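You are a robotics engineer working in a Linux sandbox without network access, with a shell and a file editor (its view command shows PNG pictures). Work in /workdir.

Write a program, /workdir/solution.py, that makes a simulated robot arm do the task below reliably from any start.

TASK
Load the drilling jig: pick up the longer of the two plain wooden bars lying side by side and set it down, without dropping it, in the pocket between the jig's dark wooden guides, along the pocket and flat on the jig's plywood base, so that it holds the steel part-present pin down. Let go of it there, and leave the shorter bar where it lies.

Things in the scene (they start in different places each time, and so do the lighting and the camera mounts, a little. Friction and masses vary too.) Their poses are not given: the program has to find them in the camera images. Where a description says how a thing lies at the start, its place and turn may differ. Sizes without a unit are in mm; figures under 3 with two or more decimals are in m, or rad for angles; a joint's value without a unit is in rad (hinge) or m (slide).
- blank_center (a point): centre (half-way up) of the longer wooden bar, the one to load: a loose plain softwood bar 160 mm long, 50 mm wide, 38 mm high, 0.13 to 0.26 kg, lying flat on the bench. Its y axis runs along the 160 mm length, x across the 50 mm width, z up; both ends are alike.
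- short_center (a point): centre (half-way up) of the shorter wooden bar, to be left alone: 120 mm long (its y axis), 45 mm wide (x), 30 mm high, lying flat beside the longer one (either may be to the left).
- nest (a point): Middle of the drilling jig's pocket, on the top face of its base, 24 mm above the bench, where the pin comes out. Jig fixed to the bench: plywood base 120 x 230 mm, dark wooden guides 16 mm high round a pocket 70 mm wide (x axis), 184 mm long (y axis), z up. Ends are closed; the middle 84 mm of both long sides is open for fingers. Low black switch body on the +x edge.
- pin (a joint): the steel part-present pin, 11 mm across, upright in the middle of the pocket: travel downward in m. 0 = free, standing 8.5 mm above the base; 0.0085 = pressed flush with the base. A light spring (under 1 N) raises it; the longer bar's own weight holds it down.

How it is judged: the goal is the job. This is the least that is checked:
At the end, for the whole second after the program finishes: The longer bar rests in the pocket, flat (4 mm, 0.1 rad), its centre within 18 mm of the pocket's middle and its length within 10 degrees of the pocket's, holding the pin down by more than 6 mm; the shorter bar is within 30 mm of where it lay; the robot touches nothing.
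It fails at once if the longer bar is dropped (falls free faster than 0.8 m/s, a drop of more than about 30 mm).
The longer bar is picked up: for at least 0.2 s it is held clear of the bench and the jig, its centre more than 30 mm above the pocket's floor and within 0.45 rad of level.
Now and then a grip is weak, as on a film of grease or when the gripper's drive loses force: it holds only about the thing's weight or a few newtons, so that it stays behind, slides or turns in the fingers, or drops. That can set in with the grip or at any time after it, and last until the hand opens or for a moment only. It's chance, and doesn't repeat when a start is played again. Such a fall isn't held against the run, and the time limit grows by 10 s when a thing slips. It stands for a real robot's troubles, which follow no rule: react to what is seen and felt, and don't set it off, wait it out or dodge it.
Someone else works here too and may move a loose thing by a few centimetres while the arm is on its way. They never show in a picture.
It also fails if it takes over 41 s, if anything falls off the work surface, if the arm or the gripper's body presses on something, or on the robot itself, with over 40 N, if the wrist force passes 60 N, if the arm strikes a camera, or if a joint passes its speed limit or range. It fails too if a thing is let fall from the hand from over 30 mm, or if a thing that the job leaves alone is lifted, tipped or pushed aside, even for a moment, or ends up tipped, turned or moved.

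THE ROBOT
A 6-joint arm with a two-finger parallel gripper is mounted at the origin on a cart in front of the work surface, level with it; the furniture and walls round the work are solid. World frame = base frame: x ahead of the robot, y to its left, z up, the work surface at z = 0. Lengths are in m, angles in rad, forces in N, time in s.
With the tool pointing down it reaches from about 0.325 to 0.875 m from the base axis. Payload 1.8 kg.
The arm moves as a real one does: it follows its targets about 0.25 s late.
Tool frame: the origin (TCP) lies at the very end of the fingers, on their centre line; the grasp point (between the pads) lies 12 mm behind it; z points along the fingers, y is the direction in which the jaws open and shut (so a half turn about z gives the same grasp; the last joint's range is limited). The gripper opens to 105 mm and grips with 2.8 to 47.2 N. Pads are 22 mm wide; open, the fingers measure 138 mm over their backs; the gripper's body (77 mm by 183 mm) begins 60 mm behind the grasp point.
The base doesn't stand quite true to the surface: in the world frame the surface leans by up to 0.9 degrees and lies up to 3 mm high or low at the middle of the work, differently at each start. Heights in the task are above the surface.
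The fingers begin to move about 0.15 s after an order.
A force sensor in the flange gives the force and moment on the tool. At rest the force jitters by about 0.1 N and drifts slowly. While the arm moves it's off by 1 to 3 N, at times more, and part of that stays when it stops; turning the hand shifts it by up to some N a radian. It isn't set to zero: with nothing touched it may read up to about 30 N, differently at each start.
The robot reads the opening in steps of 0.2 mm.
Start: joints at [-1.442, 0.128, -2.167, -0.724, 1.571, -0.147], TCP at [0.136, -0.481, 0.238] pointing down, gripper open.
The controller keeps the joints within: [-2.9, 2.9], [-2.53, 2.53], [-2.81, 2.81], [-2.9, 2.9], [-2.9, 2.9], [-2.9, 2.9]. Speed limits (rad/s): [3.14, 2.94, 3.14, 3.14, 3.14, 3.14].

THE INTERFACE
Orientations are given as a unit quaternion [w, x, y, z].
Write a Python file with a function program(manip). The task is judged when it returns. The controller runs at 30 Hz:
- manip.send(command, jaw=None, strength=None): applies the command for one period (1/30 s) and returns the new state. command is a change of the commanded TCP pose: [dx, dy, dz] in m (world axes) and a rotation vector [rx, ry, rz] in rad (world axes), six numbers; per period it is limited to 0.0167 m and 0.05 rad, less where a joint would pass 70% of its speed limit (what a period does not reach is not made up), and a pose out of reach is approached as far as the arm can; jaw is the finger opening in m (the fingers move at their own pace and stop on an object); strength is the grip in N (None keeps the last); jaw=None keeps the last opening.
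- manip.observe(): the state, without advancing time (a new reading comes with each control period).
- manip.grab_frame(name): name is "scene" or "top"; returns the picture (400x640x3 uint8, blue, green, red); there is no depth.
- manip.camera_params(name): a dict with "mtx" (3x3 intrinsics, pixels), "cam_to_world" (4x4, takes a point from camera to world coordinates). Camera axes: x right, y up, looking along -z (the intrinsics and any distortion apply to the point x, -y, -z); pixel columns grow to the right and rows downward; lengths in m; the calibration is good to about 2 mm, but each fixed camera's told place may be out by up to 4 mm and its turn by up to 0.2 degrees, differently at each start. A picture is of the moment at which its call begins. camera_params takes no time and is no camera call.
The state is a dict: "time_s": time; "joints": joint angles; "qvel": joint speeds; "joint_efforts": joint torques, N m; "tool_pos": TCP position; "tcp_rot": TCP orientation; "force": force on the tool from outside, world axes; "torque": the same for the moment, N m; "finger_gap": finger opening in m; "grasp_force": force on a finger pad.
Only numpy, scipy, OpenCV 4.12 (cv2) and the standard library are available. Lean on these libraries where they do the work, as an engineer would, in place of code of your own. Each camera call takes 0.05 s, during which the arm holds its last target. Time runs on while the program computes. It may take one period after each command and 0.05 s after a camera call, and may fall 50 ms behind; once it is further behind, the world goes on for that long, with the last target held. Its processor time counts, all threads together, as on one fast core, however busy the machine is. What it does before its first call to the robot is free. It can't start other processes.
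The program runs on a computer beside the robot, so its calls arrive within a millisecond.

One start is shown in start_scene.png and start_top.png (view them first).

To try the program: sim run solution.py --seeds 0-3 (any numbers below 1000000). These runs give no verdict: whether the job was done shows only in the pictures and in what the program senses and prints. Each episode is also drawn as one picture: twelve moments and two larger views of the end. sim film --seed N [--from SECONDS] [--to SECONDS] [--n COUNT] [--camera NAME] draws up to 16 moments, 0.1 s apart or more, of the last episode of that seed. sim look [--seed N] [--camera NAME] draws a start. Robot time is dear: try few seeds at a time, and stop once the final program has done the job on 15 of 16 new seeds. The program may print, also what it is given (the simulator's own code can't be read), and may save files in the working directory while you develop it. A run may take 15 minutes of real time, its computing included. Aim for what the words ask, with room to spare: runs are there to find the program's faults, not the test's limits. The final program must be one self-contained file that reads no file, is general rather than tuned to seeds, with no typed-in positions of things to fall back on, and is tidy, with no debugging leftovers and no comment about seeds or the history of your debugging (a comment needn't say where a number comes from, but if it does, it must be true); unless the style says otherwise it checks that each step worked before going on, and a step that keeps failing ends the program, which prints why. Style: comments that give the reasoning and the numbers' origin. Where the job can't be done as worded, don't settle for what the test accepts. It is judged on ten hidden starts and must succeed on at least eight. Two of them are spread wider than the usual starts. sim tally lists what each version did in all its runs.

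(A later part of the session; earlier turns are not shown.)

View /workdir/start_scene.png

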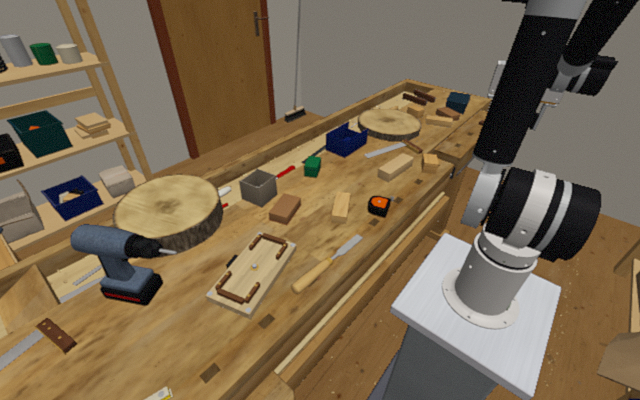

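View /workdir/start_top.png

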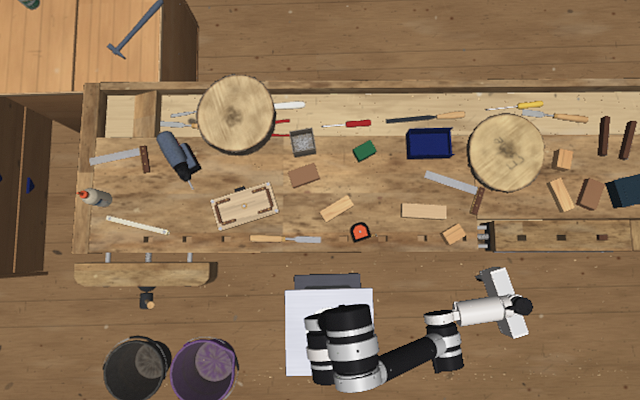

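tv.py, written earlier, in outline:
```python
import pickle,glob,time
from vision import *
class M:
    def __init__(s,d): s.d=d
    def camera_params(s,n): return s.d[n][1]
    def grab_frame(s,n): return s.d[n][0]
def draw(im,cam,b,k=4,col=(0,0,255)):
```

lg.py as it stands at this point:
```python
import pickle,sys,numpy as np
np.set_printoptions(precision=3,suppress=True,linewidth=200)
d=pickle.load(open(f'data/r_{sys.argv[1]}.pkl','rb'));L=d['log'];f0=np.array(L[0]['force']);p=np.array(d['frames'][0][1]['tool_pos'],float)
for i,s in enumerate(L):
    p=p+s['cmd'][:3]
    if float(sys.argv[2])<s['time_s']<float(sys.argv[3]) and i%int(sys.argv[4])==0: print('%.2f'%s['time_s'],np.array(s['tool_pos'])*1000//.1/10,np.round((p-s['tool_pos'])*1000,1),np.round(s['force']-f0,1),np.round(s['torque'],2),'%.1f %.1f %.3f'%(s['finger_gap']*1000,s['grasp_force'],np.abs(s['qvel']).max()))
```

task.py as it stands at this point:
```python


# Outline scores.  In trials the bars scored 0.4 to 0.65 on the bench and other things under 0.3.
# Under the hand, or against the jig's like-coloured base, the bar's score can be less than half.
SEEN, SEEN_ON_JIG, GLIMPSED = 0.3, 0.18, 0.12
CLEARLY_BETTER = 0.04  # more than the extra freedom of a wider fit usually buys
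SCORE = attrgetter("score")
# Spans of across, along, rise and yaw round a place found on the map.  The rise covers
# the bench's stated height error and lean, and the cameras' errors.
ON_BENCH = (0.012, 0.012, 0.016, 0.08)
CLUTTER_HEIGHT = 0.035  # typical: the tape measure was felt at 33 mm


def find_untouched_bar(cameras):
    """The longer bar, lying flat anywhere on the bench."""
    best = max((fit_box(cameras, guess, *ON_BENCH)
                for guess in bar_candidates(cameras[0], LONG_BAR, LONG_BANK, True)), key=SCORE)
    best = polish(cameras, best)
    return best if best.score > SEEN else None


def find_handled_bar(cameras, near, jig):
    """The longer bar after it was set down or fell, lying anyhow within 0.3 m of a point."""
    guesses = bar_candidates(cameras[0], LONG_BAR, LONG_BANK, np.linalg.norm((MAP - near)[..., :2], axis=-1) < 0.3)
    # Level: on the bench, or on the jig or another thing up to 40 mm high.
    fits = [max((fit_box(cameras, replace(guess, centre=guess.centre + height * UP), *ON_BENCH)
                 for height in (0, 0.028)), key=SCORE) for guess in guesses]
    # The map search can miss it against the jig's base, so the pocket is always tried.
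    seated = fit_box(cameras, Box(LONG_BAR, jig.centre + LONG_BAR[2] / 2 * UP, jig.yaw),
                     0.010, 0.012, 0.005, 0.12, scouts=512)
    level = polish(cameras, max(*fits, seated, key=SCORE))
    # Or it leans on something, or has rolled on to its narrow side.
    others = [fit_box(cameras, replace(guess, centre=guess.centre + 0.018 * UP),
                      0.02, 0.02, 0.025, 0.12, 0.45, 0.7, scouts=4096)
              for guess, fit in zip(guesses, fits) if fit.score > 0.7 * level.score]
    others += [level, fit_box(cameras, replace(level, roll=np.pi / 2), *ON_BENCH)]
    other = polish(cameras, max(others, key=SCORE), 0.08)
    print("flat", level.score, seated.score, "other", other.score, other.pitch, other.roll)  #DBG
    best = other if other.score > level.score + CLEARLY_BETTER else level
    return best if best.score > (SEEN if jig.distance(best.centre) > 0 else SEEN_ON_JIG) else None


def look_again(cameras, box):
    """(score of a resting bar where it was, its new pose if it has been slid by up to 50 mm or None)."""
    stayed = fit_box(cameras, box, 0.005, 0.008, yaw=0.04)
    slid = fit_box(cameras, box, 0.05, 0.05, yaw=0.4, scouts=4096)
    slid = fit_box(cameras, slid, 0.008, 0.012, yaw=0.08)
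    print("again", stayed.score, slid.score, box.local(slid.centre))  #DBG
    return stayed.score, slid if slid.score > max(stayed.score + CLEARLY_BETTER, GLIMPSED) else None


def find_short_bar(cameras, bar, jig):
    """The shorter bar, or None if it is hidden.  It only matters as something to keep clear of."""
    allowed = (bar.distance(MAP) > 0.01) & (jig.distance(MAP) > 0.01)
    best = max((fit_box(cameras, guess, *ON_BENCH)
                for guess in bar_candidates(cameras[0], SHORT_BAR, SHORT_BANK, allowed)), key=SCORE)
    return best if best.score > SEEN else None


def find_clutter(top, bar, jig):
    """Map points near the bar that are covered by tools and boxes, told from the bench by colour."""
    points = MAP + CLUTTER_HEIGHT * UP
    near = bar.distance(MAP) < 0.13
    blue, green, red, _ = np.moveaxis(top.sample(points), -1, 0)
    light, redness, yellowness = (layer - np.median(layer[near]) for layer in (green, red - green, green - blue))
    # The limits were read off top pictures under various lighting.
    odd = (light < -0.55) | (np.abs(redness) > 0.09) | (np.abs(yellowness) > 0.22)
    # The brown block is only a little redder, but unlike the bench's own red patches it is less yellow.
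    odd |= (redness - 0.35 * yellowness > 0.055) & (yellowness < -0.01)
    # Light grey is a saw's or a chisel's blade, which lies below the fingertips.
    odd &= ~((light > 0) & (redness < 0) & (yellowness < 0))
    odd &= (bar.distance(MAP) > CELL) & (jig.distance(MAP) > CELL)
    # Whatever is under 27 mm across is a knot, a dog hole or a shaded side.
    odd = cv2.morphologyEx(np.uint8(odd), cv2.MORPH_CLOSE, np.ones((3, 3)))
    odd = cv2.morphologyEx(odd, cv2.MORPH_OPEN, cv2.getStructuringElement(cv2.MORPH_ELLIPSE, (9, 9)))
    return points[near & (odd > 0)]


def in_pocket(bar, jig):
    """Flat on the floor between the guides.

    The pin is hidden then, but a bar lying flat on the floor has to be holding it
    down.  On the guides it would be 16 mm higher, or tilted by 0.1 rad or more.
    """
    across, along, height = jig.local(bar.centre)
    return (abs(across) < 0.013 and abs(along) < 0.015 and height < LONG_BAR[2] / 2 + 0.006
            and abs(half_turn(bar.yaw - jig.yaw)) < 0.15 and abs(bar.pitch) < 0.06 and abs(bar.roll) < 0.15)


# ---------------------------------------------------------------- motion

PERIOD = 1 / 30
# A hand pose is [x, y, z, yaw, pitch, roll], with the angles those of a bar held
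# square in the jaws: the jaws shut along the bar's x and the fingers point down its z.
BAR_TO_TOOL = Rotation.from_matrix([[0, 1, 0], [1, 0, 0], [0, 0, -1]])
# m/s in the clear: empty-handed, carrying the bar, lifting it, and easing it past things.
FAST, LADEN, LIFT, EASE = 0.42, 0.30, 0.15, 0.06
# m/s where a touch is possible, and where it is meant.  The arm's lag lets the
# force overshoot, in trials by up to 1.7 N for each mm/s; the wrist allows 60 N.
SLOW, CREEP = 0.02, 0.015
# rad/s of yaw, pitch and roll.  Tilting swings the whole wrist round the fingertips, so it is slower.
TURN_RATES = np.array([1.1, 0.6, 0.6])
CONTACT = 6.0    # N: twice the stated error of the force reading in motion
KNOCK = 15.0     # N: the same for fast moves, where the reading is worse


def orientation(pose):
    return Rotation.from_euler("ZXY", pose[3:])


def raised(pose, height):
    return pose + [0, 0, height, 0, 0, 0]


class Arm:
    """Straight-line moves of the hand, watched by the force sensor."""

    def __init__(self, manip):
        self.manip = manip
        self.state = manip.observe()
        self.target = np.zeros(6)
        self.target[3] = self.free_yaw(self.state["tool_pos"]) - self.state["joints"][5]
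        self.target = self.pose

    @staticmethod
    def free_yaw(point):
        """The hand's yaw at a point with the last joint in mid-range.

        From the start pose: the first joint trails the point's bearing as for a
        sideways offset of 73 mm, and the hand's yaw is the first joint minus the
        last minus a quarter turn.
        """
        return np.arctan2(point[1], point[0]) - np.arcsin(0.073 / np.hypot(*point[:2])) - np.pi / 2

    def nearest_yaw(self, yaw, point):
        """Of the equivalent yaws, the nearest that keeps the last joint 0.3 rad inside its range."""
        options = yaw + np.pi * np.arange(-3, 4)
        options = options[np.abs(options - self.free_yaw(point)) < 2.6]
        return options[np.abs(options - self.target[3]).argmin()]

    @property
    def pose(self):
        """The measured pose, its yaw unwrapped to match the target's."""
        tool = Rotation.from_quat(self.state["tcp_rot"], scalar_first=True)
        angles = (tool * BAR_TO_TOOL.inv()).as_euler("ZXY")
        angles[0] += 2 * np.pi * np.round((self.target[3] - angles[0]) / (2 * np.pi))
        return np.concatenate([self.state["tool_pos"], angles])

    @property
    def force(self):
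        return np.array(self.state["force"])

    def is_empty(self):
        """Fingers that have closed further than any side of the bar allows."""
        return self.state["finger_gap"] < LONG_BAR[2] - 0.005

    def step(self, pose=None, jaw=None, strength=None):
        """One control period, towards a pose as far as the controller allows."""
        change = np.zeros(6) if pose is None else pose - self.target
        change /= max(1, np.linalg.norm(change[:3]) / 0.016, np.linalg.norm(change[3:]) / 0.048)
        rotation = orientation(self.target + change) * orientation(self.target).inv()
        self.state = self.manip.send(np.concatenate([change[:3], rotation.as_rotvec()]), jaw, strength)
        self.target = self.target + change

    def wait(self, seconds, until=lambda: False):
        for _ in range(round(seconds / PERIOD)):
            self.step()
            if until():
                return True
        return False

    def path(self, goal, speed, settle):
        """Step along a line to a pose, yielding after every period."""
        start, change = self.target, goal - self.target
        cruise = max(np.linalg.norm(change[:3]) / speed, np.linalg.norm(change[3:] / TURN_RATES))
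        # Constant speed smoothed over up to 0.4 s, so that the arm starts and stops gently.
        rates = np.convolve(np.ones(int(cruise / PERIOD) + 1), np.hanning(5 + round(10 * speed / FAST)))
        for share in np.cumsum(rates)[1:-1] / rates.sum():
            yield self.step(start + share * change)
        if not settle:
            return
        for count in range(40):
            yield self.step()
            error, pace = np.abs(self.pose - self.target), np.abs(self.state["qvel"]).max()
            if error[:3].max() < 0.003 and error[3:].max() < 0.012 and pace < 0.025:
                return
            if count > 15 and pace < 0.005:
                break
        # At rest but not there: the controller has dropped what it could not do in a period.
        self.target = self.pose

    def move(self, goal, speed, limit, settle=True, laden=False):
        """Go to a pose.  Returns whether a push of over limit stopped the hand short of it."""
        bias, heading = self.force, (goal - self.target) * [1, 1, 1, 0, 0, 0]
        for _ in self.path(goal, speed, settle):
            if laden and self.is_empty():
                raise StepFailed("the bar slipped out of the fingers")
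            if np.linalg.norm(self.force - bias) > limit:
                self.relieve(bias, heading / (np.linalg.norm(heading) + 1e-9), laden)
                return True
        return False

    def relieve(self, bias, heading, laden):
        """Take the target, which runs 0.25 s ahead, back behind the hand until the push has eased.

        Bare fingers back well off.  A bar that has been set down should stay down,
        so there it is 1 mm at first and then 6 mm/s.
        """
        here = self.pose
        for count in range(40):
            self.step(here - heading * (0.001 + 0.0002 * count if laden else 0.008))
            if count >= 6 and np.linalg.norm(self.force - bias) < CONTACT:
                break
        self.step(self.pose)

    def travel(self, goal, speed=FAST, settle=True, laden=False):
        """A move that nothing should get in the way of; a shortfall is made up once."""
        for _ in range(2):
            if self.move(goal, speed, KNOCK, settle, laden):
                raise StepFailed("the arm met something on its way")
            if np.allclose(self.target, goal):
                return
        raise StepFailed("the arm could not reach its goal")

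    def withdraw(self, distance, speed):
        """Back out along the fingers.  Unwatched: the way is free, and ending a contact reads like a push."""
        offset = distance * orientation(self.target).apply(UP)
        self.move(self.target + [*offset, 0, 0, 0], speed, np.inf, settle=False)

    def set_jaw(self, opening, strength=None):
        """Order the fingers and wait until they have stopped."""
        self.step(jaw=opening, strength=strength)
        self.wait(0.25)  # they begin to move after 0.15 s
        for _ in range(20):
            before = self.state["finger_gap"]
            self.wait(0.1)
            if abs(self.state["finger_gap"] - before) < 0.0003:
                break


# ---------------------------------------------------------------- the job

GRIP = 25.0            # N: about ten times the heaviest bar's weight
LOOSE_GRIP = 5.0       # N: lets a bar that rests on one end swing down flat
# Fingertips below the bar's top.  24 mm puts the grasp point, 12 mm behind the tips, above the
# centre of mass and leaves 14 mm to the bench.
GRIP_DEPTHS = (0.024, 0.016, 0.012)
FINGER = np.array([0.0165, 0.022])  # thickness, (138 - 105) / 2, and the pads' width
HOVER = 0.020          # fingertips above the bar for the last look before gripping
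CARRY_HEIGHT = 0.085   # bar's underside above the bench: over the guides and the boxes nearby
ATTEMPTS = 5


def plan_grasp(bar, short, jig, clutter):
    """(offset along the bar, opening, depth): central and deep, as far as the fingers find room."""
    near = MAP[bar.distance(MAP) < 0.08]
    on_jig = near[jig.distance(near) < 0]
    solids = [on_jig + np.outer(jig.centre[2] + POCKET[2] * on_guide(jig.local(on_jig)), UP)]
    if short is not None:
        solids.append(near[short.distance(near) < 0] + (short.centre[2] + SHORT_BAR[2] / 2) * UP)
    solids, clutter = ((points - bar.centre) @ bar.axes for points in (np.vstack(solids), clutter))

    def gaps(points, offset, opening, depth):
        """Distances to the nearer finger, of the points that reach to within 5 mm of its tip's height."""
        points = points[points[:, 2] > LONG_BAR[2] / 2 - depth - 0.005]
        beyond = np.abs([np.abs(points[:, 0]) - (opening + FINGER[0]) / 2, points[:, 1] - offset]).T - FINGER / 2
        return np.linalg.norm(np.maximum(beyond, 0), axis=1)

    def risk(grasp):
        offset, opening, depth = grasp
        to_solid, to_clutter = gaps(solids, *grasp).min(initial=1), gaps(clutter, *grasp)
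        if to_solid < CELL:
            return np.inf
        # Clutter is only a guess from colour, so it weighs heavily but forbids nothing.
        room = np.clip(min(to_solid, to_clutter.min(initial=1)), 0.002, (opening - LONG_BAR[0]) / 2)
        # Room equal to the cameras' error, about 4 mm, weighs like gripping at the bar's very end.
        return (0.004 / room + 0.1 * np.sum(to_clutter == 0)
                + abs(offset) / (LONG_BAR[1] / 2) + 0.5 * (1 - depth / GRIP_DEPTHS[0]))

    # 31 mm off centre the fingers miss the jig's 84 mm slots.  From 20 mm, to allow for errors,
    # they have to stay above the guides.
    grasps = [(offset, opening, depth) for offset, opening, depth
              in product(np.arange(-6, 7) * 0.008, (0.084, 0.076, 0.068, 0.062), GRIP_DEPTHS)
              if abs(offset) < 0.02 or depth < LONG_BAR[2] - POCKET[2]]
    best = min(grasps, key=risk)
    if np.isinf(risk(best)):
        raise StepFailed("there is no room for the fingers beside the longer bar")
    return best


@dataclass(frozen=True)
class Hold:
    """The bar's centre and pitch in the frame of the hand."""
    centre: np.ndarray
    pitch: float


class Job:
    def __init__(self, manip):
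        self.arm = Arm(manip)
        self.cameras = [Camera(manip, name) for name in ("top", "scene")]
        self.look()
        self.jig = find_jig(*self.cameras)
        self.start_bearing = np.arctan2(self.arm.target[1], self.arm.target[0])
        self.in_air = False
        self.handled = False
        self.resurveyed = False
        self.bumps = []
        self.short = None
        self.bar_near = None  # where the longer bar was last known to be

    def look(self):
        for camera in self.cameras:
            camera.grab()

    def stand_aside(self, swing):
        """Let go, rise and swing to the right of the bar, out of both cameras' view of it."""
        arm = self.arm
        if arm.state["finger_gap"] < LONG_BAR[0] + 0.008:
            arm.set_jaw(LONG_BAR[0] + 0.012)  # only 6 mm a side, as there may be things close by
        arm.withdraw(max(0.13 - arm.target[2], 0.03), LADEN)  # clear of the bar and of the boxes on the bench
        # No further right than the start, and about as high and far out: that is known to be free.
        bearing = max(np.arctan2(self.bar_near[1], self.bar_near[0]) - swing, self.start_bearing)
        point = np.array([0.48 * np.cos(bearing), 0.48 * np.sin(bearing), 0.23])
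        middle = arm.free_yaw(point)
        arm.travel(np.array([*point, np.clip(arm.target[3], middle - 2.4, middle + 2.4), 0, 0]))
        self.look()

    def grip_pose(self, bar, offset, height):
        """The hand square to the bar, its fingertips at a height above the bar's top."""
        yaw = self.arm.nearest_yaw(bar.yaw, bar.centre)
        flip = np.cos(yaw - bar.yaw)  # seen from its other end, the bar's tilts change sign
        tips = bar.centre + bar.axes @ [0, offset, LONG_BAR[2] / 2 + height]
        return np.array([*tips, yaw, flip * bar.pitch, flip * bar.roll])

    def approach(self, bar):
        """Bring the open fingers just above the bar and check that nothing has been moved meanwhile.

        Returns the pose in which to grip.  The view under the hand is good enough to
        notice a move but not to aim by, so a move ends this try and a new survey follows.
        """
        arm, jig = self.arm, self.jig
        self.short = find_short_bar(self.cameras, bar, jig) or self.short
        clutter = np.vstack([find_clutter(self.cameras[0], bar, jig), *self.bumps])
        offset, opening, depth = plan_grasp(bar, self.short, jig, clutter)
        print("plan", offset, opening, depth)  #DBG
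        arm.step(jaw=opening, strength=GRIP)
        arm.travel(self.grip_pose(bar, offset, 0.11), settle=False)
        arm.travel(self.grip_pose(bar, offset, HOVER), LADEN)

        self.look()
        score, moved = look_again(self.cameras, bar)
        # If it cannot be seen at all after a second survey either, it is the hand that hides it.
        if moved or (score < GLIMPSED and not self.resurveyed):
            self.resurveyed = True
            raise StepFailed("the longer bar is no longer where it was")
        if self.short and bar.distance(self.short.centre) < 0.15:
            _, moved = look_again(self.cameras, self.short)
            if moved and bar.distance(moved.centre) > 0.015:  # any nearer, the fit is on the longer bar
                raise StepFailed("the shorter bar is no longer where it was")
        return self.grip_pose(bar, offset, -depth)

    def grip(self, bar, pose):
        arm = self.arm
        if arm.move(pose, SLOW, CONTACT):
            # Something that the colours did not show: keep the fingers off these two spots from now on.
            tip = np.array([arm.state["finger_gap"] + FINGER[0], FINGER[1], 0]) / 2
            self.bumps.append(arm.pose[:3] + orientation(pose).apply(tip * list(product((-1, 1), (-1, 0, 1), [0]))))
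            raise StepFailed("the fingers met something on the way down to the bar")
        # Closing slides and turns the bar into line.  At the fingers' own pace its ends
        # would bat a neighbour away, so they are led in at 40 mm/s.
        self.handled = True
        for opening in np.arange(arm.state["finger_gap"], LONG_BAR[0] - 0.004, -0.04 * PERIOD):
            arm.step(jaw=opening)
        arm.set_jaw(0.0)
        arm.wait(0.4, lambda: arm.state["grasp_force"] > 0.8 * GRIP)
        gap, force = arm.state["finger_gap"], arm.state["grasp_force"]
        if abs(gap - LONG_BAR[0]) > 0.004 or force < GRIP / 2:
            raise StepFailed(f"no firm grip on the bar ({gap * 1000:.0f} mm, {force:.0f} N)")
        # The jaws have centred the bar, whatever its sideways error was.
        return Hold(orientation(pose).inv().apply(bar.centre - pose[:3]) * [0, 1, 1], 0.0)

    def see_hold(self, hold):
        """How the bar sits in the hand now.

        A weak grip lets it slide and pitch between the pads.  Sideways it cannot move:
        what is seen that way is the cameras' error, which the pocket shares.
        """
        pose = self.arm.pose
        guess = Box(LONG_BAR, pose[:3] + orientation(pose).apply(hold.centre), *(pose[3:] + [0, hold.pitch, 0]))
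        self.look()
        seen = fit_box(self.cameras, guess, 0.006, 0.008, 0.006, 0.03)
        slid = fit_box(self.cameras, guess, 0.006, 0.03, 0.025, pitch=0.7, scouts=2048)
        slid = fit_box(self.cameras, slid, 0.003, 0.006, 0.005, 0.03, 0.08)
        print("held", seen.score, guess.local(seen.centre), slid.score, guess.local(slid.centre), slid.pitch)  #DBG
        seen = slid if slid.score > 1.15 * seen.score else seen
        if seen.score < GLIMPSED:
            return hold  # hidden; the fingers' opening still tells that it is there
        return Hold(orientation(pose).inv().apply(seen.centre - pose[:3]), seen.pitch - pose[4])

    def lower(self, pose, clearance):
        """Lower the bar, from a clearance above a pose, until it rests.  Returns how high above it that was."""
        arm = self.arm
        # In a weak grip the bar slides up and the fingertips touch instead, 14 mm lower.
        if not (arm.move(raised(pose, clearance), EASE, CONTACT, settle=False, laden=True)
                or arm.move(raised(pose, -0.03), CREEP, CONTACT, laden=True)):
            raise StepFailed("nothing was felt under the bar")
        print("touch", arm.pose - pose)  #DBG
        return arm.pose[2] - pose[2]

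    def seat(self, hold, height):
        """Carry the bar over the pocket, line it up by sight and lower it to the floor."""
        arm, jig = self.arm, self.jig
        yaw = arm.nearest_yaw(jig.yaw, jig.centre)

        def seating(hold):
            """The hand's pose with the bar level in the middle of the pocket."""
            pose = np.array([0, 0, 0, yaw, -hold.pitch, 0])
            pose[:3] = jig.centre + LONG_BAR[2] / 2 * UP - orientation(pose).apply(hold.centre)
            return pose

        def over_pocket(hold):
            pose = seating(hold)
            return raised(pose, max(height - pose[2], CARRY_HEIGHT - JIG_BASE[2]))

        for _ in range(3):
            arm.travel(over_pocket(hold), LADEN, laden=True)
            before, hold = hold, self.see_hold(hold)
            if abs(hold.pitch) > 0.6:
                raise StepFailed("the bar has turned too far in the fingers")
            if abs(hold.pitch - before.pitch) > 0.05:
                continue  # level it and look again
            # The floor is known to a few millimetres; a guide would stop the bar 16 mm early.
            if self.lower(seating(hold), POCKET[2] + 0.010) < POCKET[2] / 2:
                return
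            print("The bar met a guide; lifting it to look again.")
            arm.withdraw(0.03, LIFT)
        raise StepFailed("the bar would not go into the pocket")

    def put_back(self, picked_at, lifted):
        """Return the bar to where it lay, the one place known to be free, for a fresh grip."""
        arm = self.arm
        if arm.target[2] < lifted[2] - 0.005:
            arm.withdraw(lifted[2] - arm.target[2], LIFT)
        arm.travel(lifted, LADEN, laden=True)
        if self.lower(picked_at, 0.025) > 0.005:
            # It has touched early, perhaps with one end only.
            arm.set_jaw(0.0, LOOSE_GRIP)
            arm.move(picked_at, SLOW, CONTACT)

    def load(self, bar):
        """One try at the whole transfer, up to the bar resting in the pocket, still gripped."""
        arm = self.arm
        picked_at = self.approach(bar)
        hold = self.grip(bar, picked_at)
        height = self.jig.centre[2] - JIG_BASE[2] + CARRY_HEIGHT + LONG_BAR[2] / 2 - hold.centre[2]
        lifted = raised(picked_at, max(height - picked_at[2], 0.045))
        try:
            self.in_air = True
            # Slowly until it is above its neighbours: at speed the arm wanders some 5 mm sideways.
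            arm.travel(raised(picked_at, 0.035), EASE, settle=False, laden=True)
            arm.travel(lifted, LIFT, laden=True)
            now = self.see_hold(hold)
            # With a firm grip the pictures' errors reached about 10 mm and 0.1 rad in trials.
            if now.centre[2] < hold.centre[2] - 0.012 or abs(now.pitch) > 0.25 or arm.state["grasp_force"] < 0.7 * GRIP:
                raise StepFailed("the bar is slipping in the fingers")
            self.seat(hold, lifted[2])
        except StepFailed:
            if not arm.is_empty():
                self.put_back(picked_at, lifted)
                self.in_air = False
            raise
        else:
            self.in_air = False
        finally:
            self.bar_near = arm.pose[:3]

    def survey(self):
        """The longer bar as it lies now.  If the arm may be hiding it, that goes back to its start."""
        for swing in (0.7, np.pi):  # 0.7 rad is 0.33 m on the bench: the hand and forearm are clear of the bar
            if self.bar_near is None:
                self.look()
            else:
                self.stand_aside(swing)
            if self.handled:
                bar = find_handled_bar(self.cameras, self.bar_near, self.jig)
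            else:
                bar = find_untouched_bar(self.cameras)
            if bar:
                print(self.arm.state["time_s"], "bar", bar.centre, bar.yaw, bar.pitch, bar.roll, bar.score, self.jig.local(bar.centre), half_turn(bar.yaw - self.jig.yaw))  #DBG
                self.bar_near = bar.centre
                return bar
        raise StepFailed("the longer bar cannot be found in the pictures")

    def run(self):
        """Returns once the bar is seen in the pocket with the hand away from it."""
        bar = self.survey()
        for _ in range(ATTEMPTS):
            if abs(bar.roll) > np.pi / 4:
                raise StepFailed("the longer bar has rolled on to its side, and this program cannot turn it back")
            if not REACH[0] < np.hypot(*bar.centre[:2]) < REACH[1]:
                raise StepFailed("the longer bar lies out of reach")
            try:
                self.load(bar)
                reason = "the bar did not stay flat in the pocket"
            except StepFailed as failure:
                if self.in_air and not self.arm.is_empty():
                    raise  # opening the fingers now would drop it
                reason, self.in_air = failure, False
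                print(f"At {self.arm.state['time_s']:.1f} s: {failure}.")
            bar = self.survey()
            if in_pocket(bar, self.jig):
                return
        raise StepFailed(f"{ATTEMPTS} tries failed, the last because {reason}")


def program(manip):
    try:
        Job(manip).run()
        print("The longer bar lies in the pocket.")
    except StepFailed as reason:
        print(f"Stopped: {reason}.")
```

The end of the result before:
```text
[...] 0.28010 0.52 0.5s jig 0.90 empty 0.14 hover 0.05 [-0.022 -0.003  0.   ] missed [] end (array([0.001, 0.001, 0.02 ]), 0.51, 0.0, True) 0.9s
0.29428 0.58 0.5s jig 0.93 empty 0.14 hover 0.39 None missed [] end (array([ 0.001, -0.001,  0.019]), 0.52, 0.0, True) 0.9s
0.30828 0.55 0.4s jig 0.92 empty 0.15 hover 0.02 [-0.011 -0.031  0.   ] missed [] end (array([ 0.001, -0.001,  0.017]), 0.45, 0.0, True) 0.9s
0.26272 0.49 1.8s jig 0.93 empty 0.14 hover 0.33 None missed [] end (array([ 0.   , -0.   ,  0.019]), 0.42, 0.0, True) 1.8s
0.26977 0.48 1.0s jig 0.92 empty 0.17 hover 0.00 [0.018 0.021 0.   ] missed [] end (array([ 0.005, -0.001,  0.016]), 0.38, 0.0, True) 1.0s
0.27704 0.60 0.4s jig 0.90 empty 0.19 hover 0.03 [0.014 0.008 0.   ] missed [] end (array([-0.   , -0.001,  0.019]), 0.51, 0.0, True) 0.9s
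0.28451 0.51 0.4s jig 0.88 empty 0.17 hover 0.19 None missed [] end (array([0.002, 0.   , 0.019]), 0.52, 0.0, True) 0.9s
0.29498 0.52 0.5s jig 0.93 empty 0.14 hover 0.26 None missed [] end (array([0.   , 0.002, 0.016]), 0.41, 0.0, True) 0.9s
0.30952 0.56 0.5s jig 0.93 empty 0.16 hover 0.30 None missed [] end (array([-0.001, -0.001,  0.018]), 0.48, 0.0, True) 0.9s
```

```bash
cd /workdir; python3 - <<'E'
def rep(a,b):
    global t
    assert a in t,a
    t=t.replace(a,b)
t=open('task.py').read()
rep('''def find_untouched_bar''','''def pin_shows(top, jig):
    """Whether the steel pin is to be seen: a grey spot in the wood at the pocket's middle."""
    points = MAP[np.linalg.norm((MAP - jig.centre)[..., :2], axis=-1) < 0.015] + jig.centre[2] * UP
    blue, _, red, _ = top.sample(points[None])[0].T
    print("pin", (red - blue).min() / np.median(red - blue))  #DBG
    return (red - blue).min() < 0.6 * np.median(red - blue)


def find_untouched_bar''')
rep('''    # The map search can miss it against the jig's base, so the pocket is always tried.
    seated = fit_box(cameras, Box(LONG_BAR, jig.centre + LONG_BAR[2] / 2 * UP, jig.yaw),
                     0.010, 0.012, 0.005, 0.12, scouts=512)
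    level = polish(cameras, max(*fits, seated, key=SCORE))
''','''    # A covered pin means that the bar is on the jig, where it may be too faint for the map search.
    on_jig = not pin_shows(cameras[0], jig)
    if on_jig:
        guesses.append(Box(LONG_BAR, (jig.centre + LONG_BAR[2] / 2 * UP) - JIG_BASE[2] * UP, jig.yaw))
        fits.append(fit_box(cameras, replace(guesses[-1], centre=guesses[-1].centre + JIG_BASE[2] * UP),
                            0.010, 0.012, 0.005, 0.12, scouts=512))
    level = polish(cameras, max(fits, key=SCORE))
''')
a=t.index("    guesses = bar_candidates(cameras[0], LONG_BAR, LONG_BANK, np.linalg");b=t.index("    level = polish")
t=t[:a]+'''    guesses = bar_candidates(cameras[0], LONG_BAR, LONG_BANK, np.linalg.norm((MAP - near)[..., :2], axis=-1) < 0.3)
    # A covered pin means that the bar is on the jig, where it may be too faint for the map search.
    on_jig = not pin_shows(cameras[0], jig)
    if on_jig:
        guesses.append(Box(LONG_BAR, jig.centre + (LONG_BAR[2] / 2 - JIG_BASE[2]) * UP, jig.yaw))
    # Level: on the bench, or on the jig or another thing up to 44 mm high.
    fits = [max((fit_box(cameras, replace(guess, centre=guess.centre + height * UP), *ON_BENCH)
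                 for height in (0, 0.028)), key=SCORE) for guess in guesses]
'''+t[b:]
rep("level.score, seated.score,","level.score,")
rep("(SEEN if jig.distance(best.centre) > 0 else SEEN_ON_JIG)","(SEEN_ON_JIG if on_jig and jig.distance(best.centre) < 0 else SEEN)")
rep("if in_pocket(bar, self.jig):","if in_pocket(bar, self.jig) and not pin_shows(self.cameras[0], self.jig):")
rep("if fit.score > 0.7 * level.score]","if fit.score > 0.7 * level.score][:2]") if 0 else None
open('task.py','w').write(t)
E
cat > pin.py <<'E'
import pickle,sys,time,glob
exec((open('vision.py').read()+''.join(l for l in open('task.py') if '#DBG' not in l or '"pin"' in l).replace('print("pin", (red - blue).min() / np.median(red - blue))','print("%.2f"%((red - blue).min() / np.median(red - blue)),end=" ")')))
np.set_printoptions(precision=3,suppress=True,linewidth=200)
for f in sorted(glob.glob('data/r_*')):
    d=pickle.load(open(f,'rb'));F=d['frames']
    class M:
        i=0
        def camera_params(s,n): return d['cp'][n]
        def grab_frame(s,n): return F[s.i+(n=='scene')][2]
    m=M();cams=[Camera(m,n) for n in('top','scene')]
    def go(i): m.i=i;[c.grab() for c in cams]
    go(0);jig=find_jig(*cams);pin_shows(cams[0],jig)
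    go(len(F)-2);t=time.time();e=find_handled_bar(cams,jig.centre,jig)
    print(f[7:14],e and (jig.local(e.centre),round(float(e.score),2),round(float(e.tilt),2),bool(in_pocket(e,jig))),'%.1fs'%(time.time()-t))
E
OMP_NUM_THREADS=1 python3 pin.py; cat vision.py task.py wrap.txt > dev.py; sim run dev.py --seeds 20,3 | cut -c1-200
```

```text
-0.13 0.97 0.25343 (array([0.   , 0.   , 0.017]), 0.5, 0.0, True) 2.0s
-0.22 0.95 0.25904 (array([ 0.   , -0.   ,  0.018]), 0.49, 0.0, True) 1.4s
-0.28 0.98 0.26031 (array([0.   , 0.   , 0.016]), 0.45, 0.0, True) 1.3s
-0.21 0.98 0.26272 (array([ 0.   , -0.   ,  0.019]), 0.42, 0.0, True) 1.2s
-0.36 0.97 0.26399 (array([ 0.001, -0.001,  0.018]), 0.5, 0.0, True) 1.1s
-0.27 0.98 0.26829 (array([-0.001,  0.   ,  0.017]), 0.45, 0.0, True) 1.2s
-0.40 0.98 0.26893 (array([ 0.001, -0.001,  0.017]), 0.41, 0.0, True) 1.2s
-0.11 0.96 0.26977 (array([ 0.005, -0.001,  0.016]), 0.38, 0.0, True) 1.3s
-0.12 0.97 0.27065 (array([-0.   , -0.   ,  0.018]), 0.49, 0.0, True) 1.2s
-0.41 0.98 0.27116 (array([-0.   , -0.001,  0.021]), 0.41, 0.0, True) 1.2s
-0.19 0.96 0.27457 (array([-0.   , -0.002,  0.017]), 0.42, 0.0, True) 1.1s
-0.57 0.97 0.27704 (array([-0.   , -0.001,  0.02 ]), 0.51, 0.0, True) 1.1s
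-0.33 0.97 0.27781 (array([ 0.003, -0.004,  0.019]), 0.46, 0.0, True) 1.1s
-0.35 0.98 0.27927 (array([ 0.   , -0.001,  0.017]), 0.46, 0.0, True) 1.2s
-0.36 0.97 0.28010 (array([0.001, 0.   , 0.02 ]), 0.51, 0.0, True) 1.1s
-0.24 0.98 0.28451 (array([0.003, 0.   , 0.017]), 0.51, 0.0, True) 1.2s
-0.09 0.99 0.28565 (array([-0.01 ,  0.002,  0.023]), 0.26, 0.0, True) 1.6s
-0.30 0.98 0.29241 (array([ 0.006, -0.002,  0.016]), 0.49, 0.0, True) 1.2s
-0.14 0.98 0.29428 (array([ 0.001, -0.001,  0.019]), 0.52, 0.0, True) 1.2s
-0.30 0.97 0.29498 (array([0.   , 0.002, 0.017]), 0.41, 0.0, True) 1.4s
-0.35 0.96 0.29857 (array([ 0.001, -0.001,  0.017]), 0.41, 0.0, True) 1.4s
-0.59 0.98 0.30706 (array([ 0.002, -0.001,  0.018]), 0.46, 0.0, True) 1.2s
-0.35 0.98 0.30828 (array([ 0.001, -0.001,  0.017]), 0.45, 0.0, True) 1.1s
-0.31 0.97 0.30952 (array([-0.001, -0.001,  0.019]), 0.48, 0.0, True) 1.2s
-0.26 0.98 0.31371 (array([0.001, 0.   , 0.017]), 0.52, 0.0, True) 1.6s
-0.16 0.97 0.31484 (array([0.   , 0.002, 0.017]), 0.47, 0.0, True) 1.1s
seed 20: ran (30.77 s, 3.2 s of it while the program computed)
  peaks (forces smoothed over 0.04 s; joint_speed as a share of its limit): {'wrist_N': 19.4, 'joint_speed': 0.59}; upsets: ['blank was moved 26 mm at 1.9 s']
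  printed:
    0.0 bar [ 0.3913 -0.1989  0.0196] -0.6013065176066069 0.0 0.0 0.46743262 [-0.0414 -0.4389 -0.0041] -0.6242909915778102
    plan -0.008 0.076 0.024
    again 0.023992319 0.33883667 [-0.0289  0.0013  0.    ]
    At 3.5 s: the longer bar is no longer where it was.
    5.95 bar [ 0.3701 -0.1825  0.0196] -0.6004693887773511 0.0 0.0 0.43368086 [-0.0622 -0.422  -0.0042] -0.6234538627485544
    plan -0.04 0.084 0.016
    again 0.12023166 0.16413602 [-0.003  -0.0125  0.    ]
    At 9.0 s: the longer bar is no longer where it was.
    11.2917 bar [ 0.3685 -0.1814  0.0196] -0.6344174552112094 0.0 0.0 0.4284538 [-0.0638 -0.4209 -0.0041] -0.6574019291824127
    plan -0.04 0.084 0.016
    again 0.14141068 0.15376888 [-0.0011 -0.012   0.    ]
    held 0.1977982 [ 0.0022 -0.0015  0.0015] 0.20378543 [ 0.0021 -0.0009  0.0019] 0.023343648162100328
    held 0.2310124 [ 0.0011 -0.0011 -0.0031] 0.24073453 [-0.0005  0.0009 -0.0038] 0.047528532749130104
    touch [ 0.0002 -0.0005 -0.0044  0.0005  0.0012  0.0022]
    pin 0.96793616
    flat 0.25471514 other 0.29263172 -0.06563175406595034 -0.0354175354531575
    28.3917 bar [0.4314 0.2328 0.0239] 0.03143005147170949 0.0 0.0 0.25471514 [ 0.0086 -0.0082  0.0002] 0.008445577500506118
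    pin 0.96793616
    The longer bar lies in the pocket.
    r_0.28565
seed 3: ran (26.14 s, 2.88 s of it while the program computed)
  peaks (forces smoothed over 0.04 s; joint_speed as a share of its limit): {'wrist_N': 14.34, 'joint_speed': 0.56}; upsets: ['blank was moved 25 mm at 2.6 s']
  printed:
    0.0 bar [ 0.4107 -0.1902  0.0145] -1.2468250954034115 0.0 0.0 0.59295094 [-0.1311 -0.2539 -0.0088] -1.3237080327552155
    plan 0.0 0.084 0.024
    again 0.012700705 0.32544586 [-0.0232 -0.0053  0.    ]
    At 4.5 s: the longer bar is no longer where it was.
    6.95 bar [ 0.3976 -0.1689  0.0153] -1.2507158549164241 0.0 0.0 0.56751466 [-0.1425 -0.2317 -0.0081] -1.3275987922682282
    plan 0.0 0.068 0.024
    again 0.34506938 0.34486604 [0.0001 0.0004 0.    ]
    again 0.5486239 0.54935277 [-0.0003 -0.0001  0.    ]
    held 0.37743527 [-0.0018  0.0003 -0.0012] 0.38192797 [-0.002  -0.0008 -0.0017] -0.004339439778154278
    held 0.34818357 [-0.001   0.0037 -0.0017] 0.34878856 [-0.0011  0.0036 -0.0017] -0.0014483354901067488
    touch [ 0.0002 -0.0007 -0.0007 -0.0001  0.003   0.0033]
    pin 0.96746564
    flat 0.48207632 other 0.49382597 -0.009117077366877672 -0.04320747186267778
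    23.9833 bar [0.5212 0.073  0.0405] 0.08245361192460349 0.0 0.0 0.48207632 [-0.0007  0.      0.0171] 0.005570674572799472
    pin 0.96746564
    The longer bar lies in the pocket.
    r_0.27065
seed 3 drawn, picture: /workdir/pics/film_37_3.png
seed 20 drawn, picture: /workdir/pics/film_37_20.png
2 run
```

```bash
cd /workdir; cat > dbg.py <<'E'
import pickle,sys
exec((open('vision.py').read()+''.join(l for l in open('task.py') if '#DBG' not in l)))
from tv import crop
np.set_printoptions(precision=4,suppress=True,linewidth=200)
d=pickle.load(open('data/r_0.28565.pkl','rb'));F=d['frames']
class M:
    i=0
    def camera_params(s,n): return d['cp'][n]
    def grab_frame(s,n): return F[s.i+(n=='scene')][2]
m=M();cams=[Camera(m,n) for n in('top','scene')]
def go(i): m.i=i;[c.grab() for c in cams]
go(0);jig=find_jig(*cams);out=[]
print([(i,round(F[i][1]['time_s'],1)) for i in range(0,len(F),2)])
def show(i,b): out.append(np.vstack([crop(F[i+k][2],cams[k],[b],k=5,r=38) for k in(0,1)]))
for i in (6,10):
    go(i);b=find_untouched_bar(cams);show(i,b);print(b.yaw,b.score)
    for c in cams: print('  ',[ (round(y,2),round(float(fit_box([c],replace(b,yaw=y),.005,.008,samples=28).score),3)) for y in np.arange(-.66,-.55,.02).tolist()])
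go(12);show(12,b)
go(len(F)-2);e=find_handled_bar(cams,jig.centre,jig);show(len(F)-2,e)
s=fit_box(cams,Box(LONG_BAR,jig.centre+.019*UP,jig.yaw),.01,.012,.003,.1,scouts=1024,samples=28);print(s.score,jig.local(s.centre));show(len(F)-2,s)
cv2.imwrite('m.png',np.hstack(out))
E
python3 dbg.py
```

View /workdir/m.png

View /workdir/pics/film_37_20.png

```text
[(0, 0.0), (2, 0.2), (4, 3.5), (6, 6.0), (8, 9.0), (10, 11.3), (12, 14.2), (14, 19.7), (16, 22.1), (18, 28.4)]
-0.6004693887773511 0.43368086
   [(-0.66, 0.471), (-0.64, 0.53), (-0.62, 0.514), (-0.6, 0.54), (-0.58, 0.485), (-0.56, 0.378)]
   [(-0.66, 0.321), (-0.64, 0.339), (-0.62, 0.338), (-0.6, 0.332), (-0.58, 0.322), (-0.56, 0.298)]
-0.6344174552112094 0.4284538
   [(-0.66, 0.473), (-0.64, 0.532), (-0.62, 0.515), (-0.6, 0.539), (-0.58, 0.486), (-0.56, 0.379)]
   [(-0.66, 0.313), (-0.64, 0.326), (-0.62, 0.326), (-0.6, 0.322), (-0.58, 0.313), (-0.56, 0.292)]
0.24886258 [-0.004   0.0014  0.0195]
```

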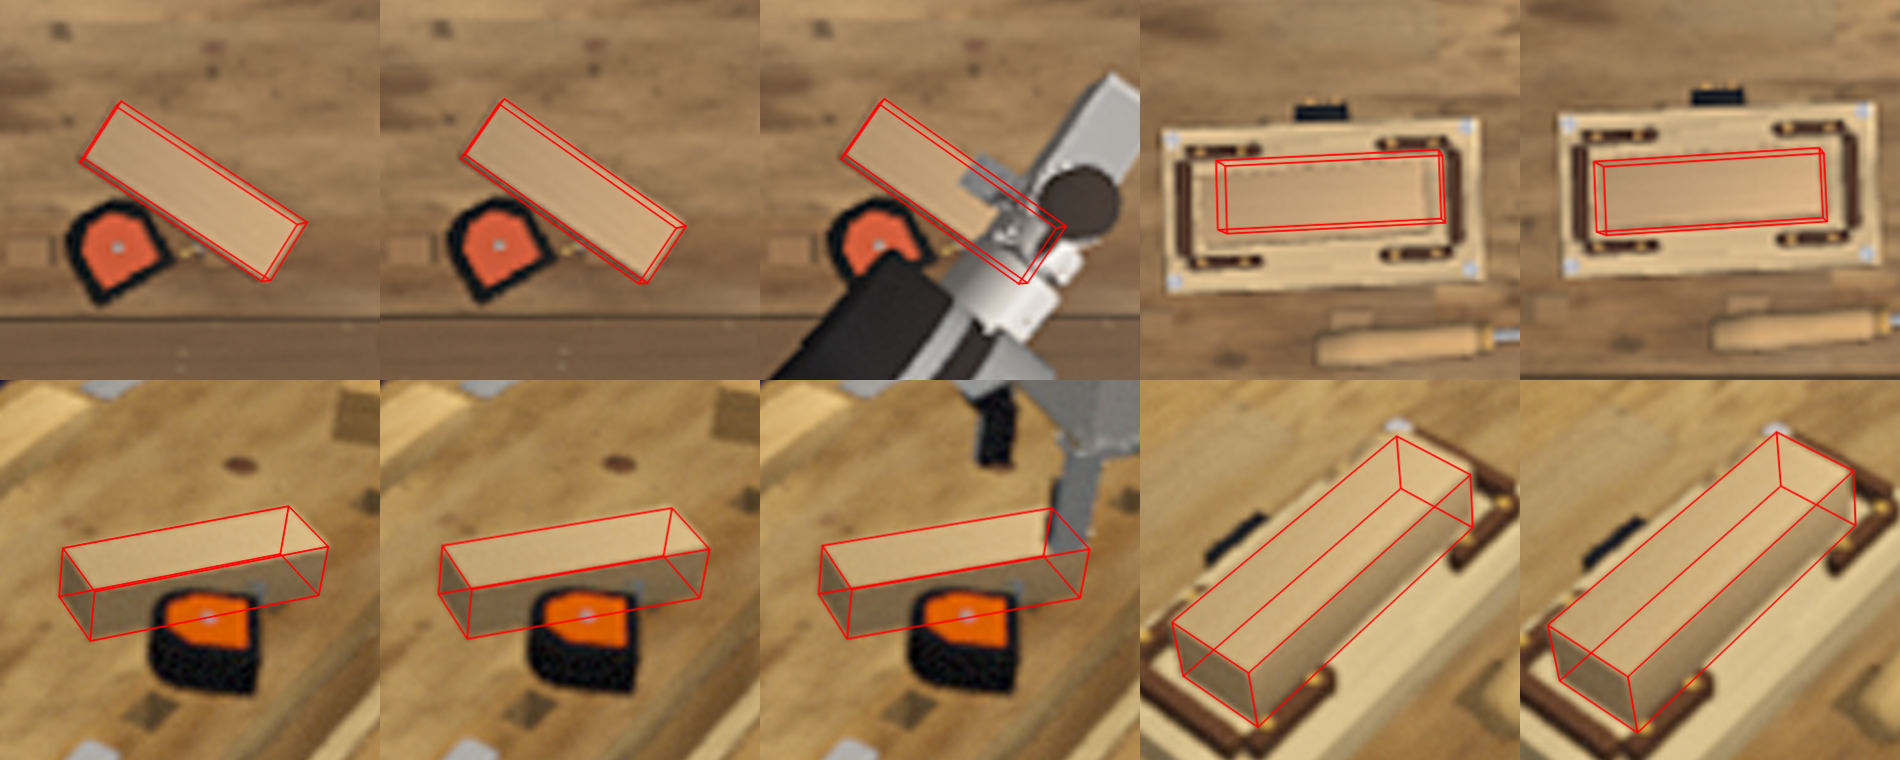

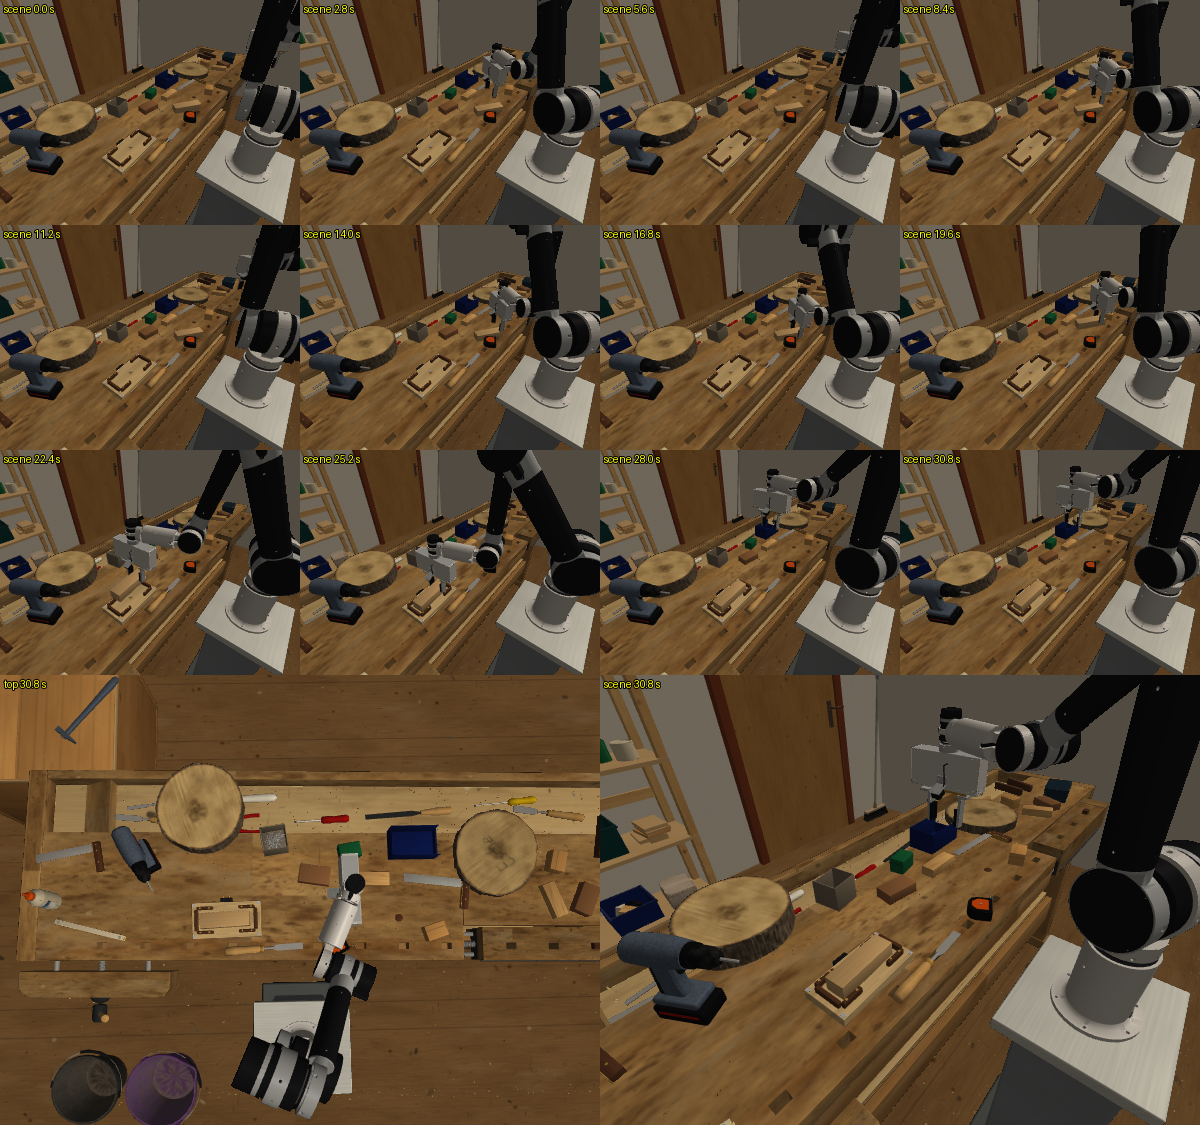

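```bash
cd /workdir; cat >> dbg.py <<'E'
for i in (0,10,14,16,18):
    go(i);P=MAP[np.linalg.norm((MAP-[.33,-.13,0])[...,:2],axis=-1)<.08]+.033*UP
    for c in cams:
        v=c.sample(P[None])[0];k=(v[:,2]-v[:,1])>.55;print(i,c.name,k.sum(),P[k].mean(0) if k.any() else '')
E
python3 dbg.py | tail -10;  python3 lg.py 0.28565 16.3 19.7 3
```

```text
0 top 215 [ 0.3298 -0.1251  0.033 ]
0 scene 265 [ 0.3284 -0.1266  0.033 ]
10 top 214 [ 0.3297 -0.125   0.033 ]
10 scene 264 [ 0.3285 -0.1269  0.033 ]
14 top 212 [ 0.3297 -0.1251  0.033 ]
14 scene 263 [ 0.3285 -0.1266  0.033 ]
16 top 213 [ 0.3297 -0.1252  0.033 ]
16 scene 264 [ 0.3283 -0.1265  0.033 ]
18 top 40 [ 0.3159 -0.1305  0.033 ]
18 scene 264 [ 0.3285 -0.1265  0.033 ]
16.32 [ 344.8 -214.1   26.9] [-0.   0.5 -4.3] [ 5.6 -1.6  0.4] [ 0.   -0.09 -0.16] 84.1 0.0 0.094
16.43 [ 344.7 -214.1   25. ] [ 0.1  0.4 -2.4] [ 5.7 -1.7  0.2] [ 0.   -0.06 -0.15] 84.1 0.0 0.067
16.52 [ 344.6 -214.    24. ] [ 0.1  0.4 -1.4] [ 5.5 -1.6  0.4] [ 0.   -0.09 -0.17] 84.1 0.0 0.030
16.62 [ 344.8 -214.1   23.7] [-0.   0.5 -1.2] [ 6.  -1.4  0.6] [-0.   -0.09 -0.18] 84.1 0.0 0.013
16.73 [ 344.9 -214.2   23.8] [-0.1  0.6 -1.2] [ 5.9 -1.2  0.6] [ 0.01 -0.11 -0.17] 84.1 0.0 0.006
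16.82 [ 344.9 -214.3   23.7] [-0.2  0.6 -1.2] [ 5.8 -1.3  0.5] [ 0.01 -0.1  -0.17] 81.7 0.0 0.003
16.93 [ 344.9 -214.3   23.6] [-0.1  0.6 -1.1] [ 5.7 -1.5  0.5] [ 0.01 -0.1  -0.16] 77.9 0.0 0.003
17.02 [ 344.9 -214.2   23.6] [-0.1  0.6 -1. ] [ 5.7 -1.5  0.3] [ 0.   -0.1  -0.18] 73.9 0.0 0.002
17.12 [ 344.9 -214.2   23.5] [-0.1  0.6 -1. ] [ 5.7 -1.5  0.2] [ 0.01 -0.11 -0.17] 69.9 0.0 0.001
17.23 [ 344.9 -214.2   23.5] [-0.1  0.6 -0.9] [ 6.  -1.6  0.4] [-0.01 -0.09 -0.17] 65.9 0.0 0.002
17.32 [ 344.9 -214.2   23.5] [-0.1  0.6 -0.9] [ 6.  -1.6  0.2] [-0.   -0.07 -0.16] 61.9 0.0 0.002
17.43 [ 344.9 -214.2   23.5] [-0.1  0.6 -0.9] [ 6.2 -1.8  0.2] [ 0.01 -0.1  -0.18] 57.9 0.0 0.002
17.52 [ 344.9 -214.2   23.5] [-0.1  0.5 -0.9] [ 5.7 -1.5  0.3] [ 0.   -0.09 -0.16] 53.9 0.0 0.001
17.62 [ 344.9 -214.2   23.5] [-0.1  0.5 -0.9] [ 6.1 -1.3  0.5] [-0.03 -0.15 -0.2 ] 50.2 24.8 0.010
17.73 [ 344.9 -214.2   23.5] [-0.1  0.6 -0.9] [ 5.9 -1.6  0.6] [ 0.01 -0.12 -0.21] 50.1 24.7 0.001
17.82 [ 344.9 -214.2   23.5] [-0.1  0.6 -0.9] [ 6.2 -1.8  0.2] [ 0.   -0.13 -0.21] 50.1 24.7 0.001
17.93 [ 344.9 -214.2   23.5] [-0.1  0.5 -0.9] [ 6.3 -1.6  0.6] [ 0.   -0.12 -0.19] 50.1 24.7 0.001
18.02 [ 344.9 -214.2   23.5] [-0.1  0.5  0.3] [ 5.8 -1.6  0.8] [ 0.02 -0.09 -0.14] 50.1 24.8 0.001
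18.12 [ 344.9 -214.2   23.5] [-0.1  0.5  5.9] [ 5.9 -1.4  0.8] [ 0.04 -0.09 -0.15] 50.1 24.8 0.001
18.23 [ 344.9 -214.3   24. ] [-0.2  0.6 11.3] [ 6.6 -1.8 -1.1] [-0.05 -0.14 -0.18] 50.1 24.7 0.118
18.32 [ 344.9 -214.3   26.9] [-0.2  0.6 14.2] [ 5.5 -1.2 -2.8] [-0.07 -0.03 -0.16] 50.1 24.8 0.253
18.43 [ 346.5 -215.7   33.8] [-1.7  2.1 13.1] [ 5.5 -1.7 -2. ] [-0.08 -0.06 -0.16] 50.1 24.8 0.314
18.52 [ 347.6 -216.7   40.9] [-2.8  3.  11.8] [ 6.3 -1.9 -2.3] [-0.09 -0.08 -0.16] 50.1 24.8 0.306
18.62 [ 346.7 -215.9   46.6] [-1.9  2.2 10.7] [ 6.1 -1.  -1.8] [-0.07 -0.03 -0.17] 50.1 24.8 0.291
18.73 [ 346.1 -215.3   52. ] [-1.3  1.7  6.5] [ 5.1 -1.7 -2.2] [-0.07 -0.05 -0.17] 50.1 24.8 0.257
18.82 [ 345.9 -215.2   56.3] [-1.1  1.5 11.3] [ 6.1 -1.6 -2.3] [-0.12 -0.07 -0.19] 50.1 24.8 0.191
18.93 [ 344.8 -214.2   59.1] [-0.1  0.5 23. ] [ 5.9 -1.6 -3. ] [-0.1  -0.04 -0.18] 50.1 24.8 0.351
19.02 [ 343.8 -213.3   65.6] [ 1.  -0.4 31.1] [ 6.6 -1.8 -3.1] [-0.08 -0.07 -0.18] 50.1 24.8 0.535
19.12 [ 342.9 -212.5   76.6] [ 1.9 -1.2 29.1] [ 5.7 -1.3 -2.8] [-0.09 -0.06 -0.19] 50.1 24.8 0.648
19.23 [ 341.9 -211.6   89. ] [ 2.8 -2.1 17.7] [ 6.4 -1.4 -2.4] [-0.09 -0.04 -0.17] 50.1 24.8 0.574
19.32 [ 341.9 -211.5   98.7] [ 2.9 -2.2  8. ] [ 6.3 -1.8 -1.5] [-0.12 -0.06 -0.16] 50.1 24.8 0.334
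19.43 [ 342.3 -211.9  103.4] [ 2.5 -1.7  3.2] [ 6.  -1.6 -2.1] [-0.08 -0.05 -0.17] 50.1 24.8 0.173
19.52 [ 343.  -212.5  104.9] [ 1.8 -1.1  1.8] [ 5.5 -1.3 -2.1] [-0.09 -0.04 -0.17] 50.1 24.8 0.085
19.62 [ 343.4 -212.9  105.2] [ 1.4 -0.8  1.5] [ 5.8 -1.2 -2.3] [-0.09 -0.06 -0.16] 50.1 24.8 0.040
```

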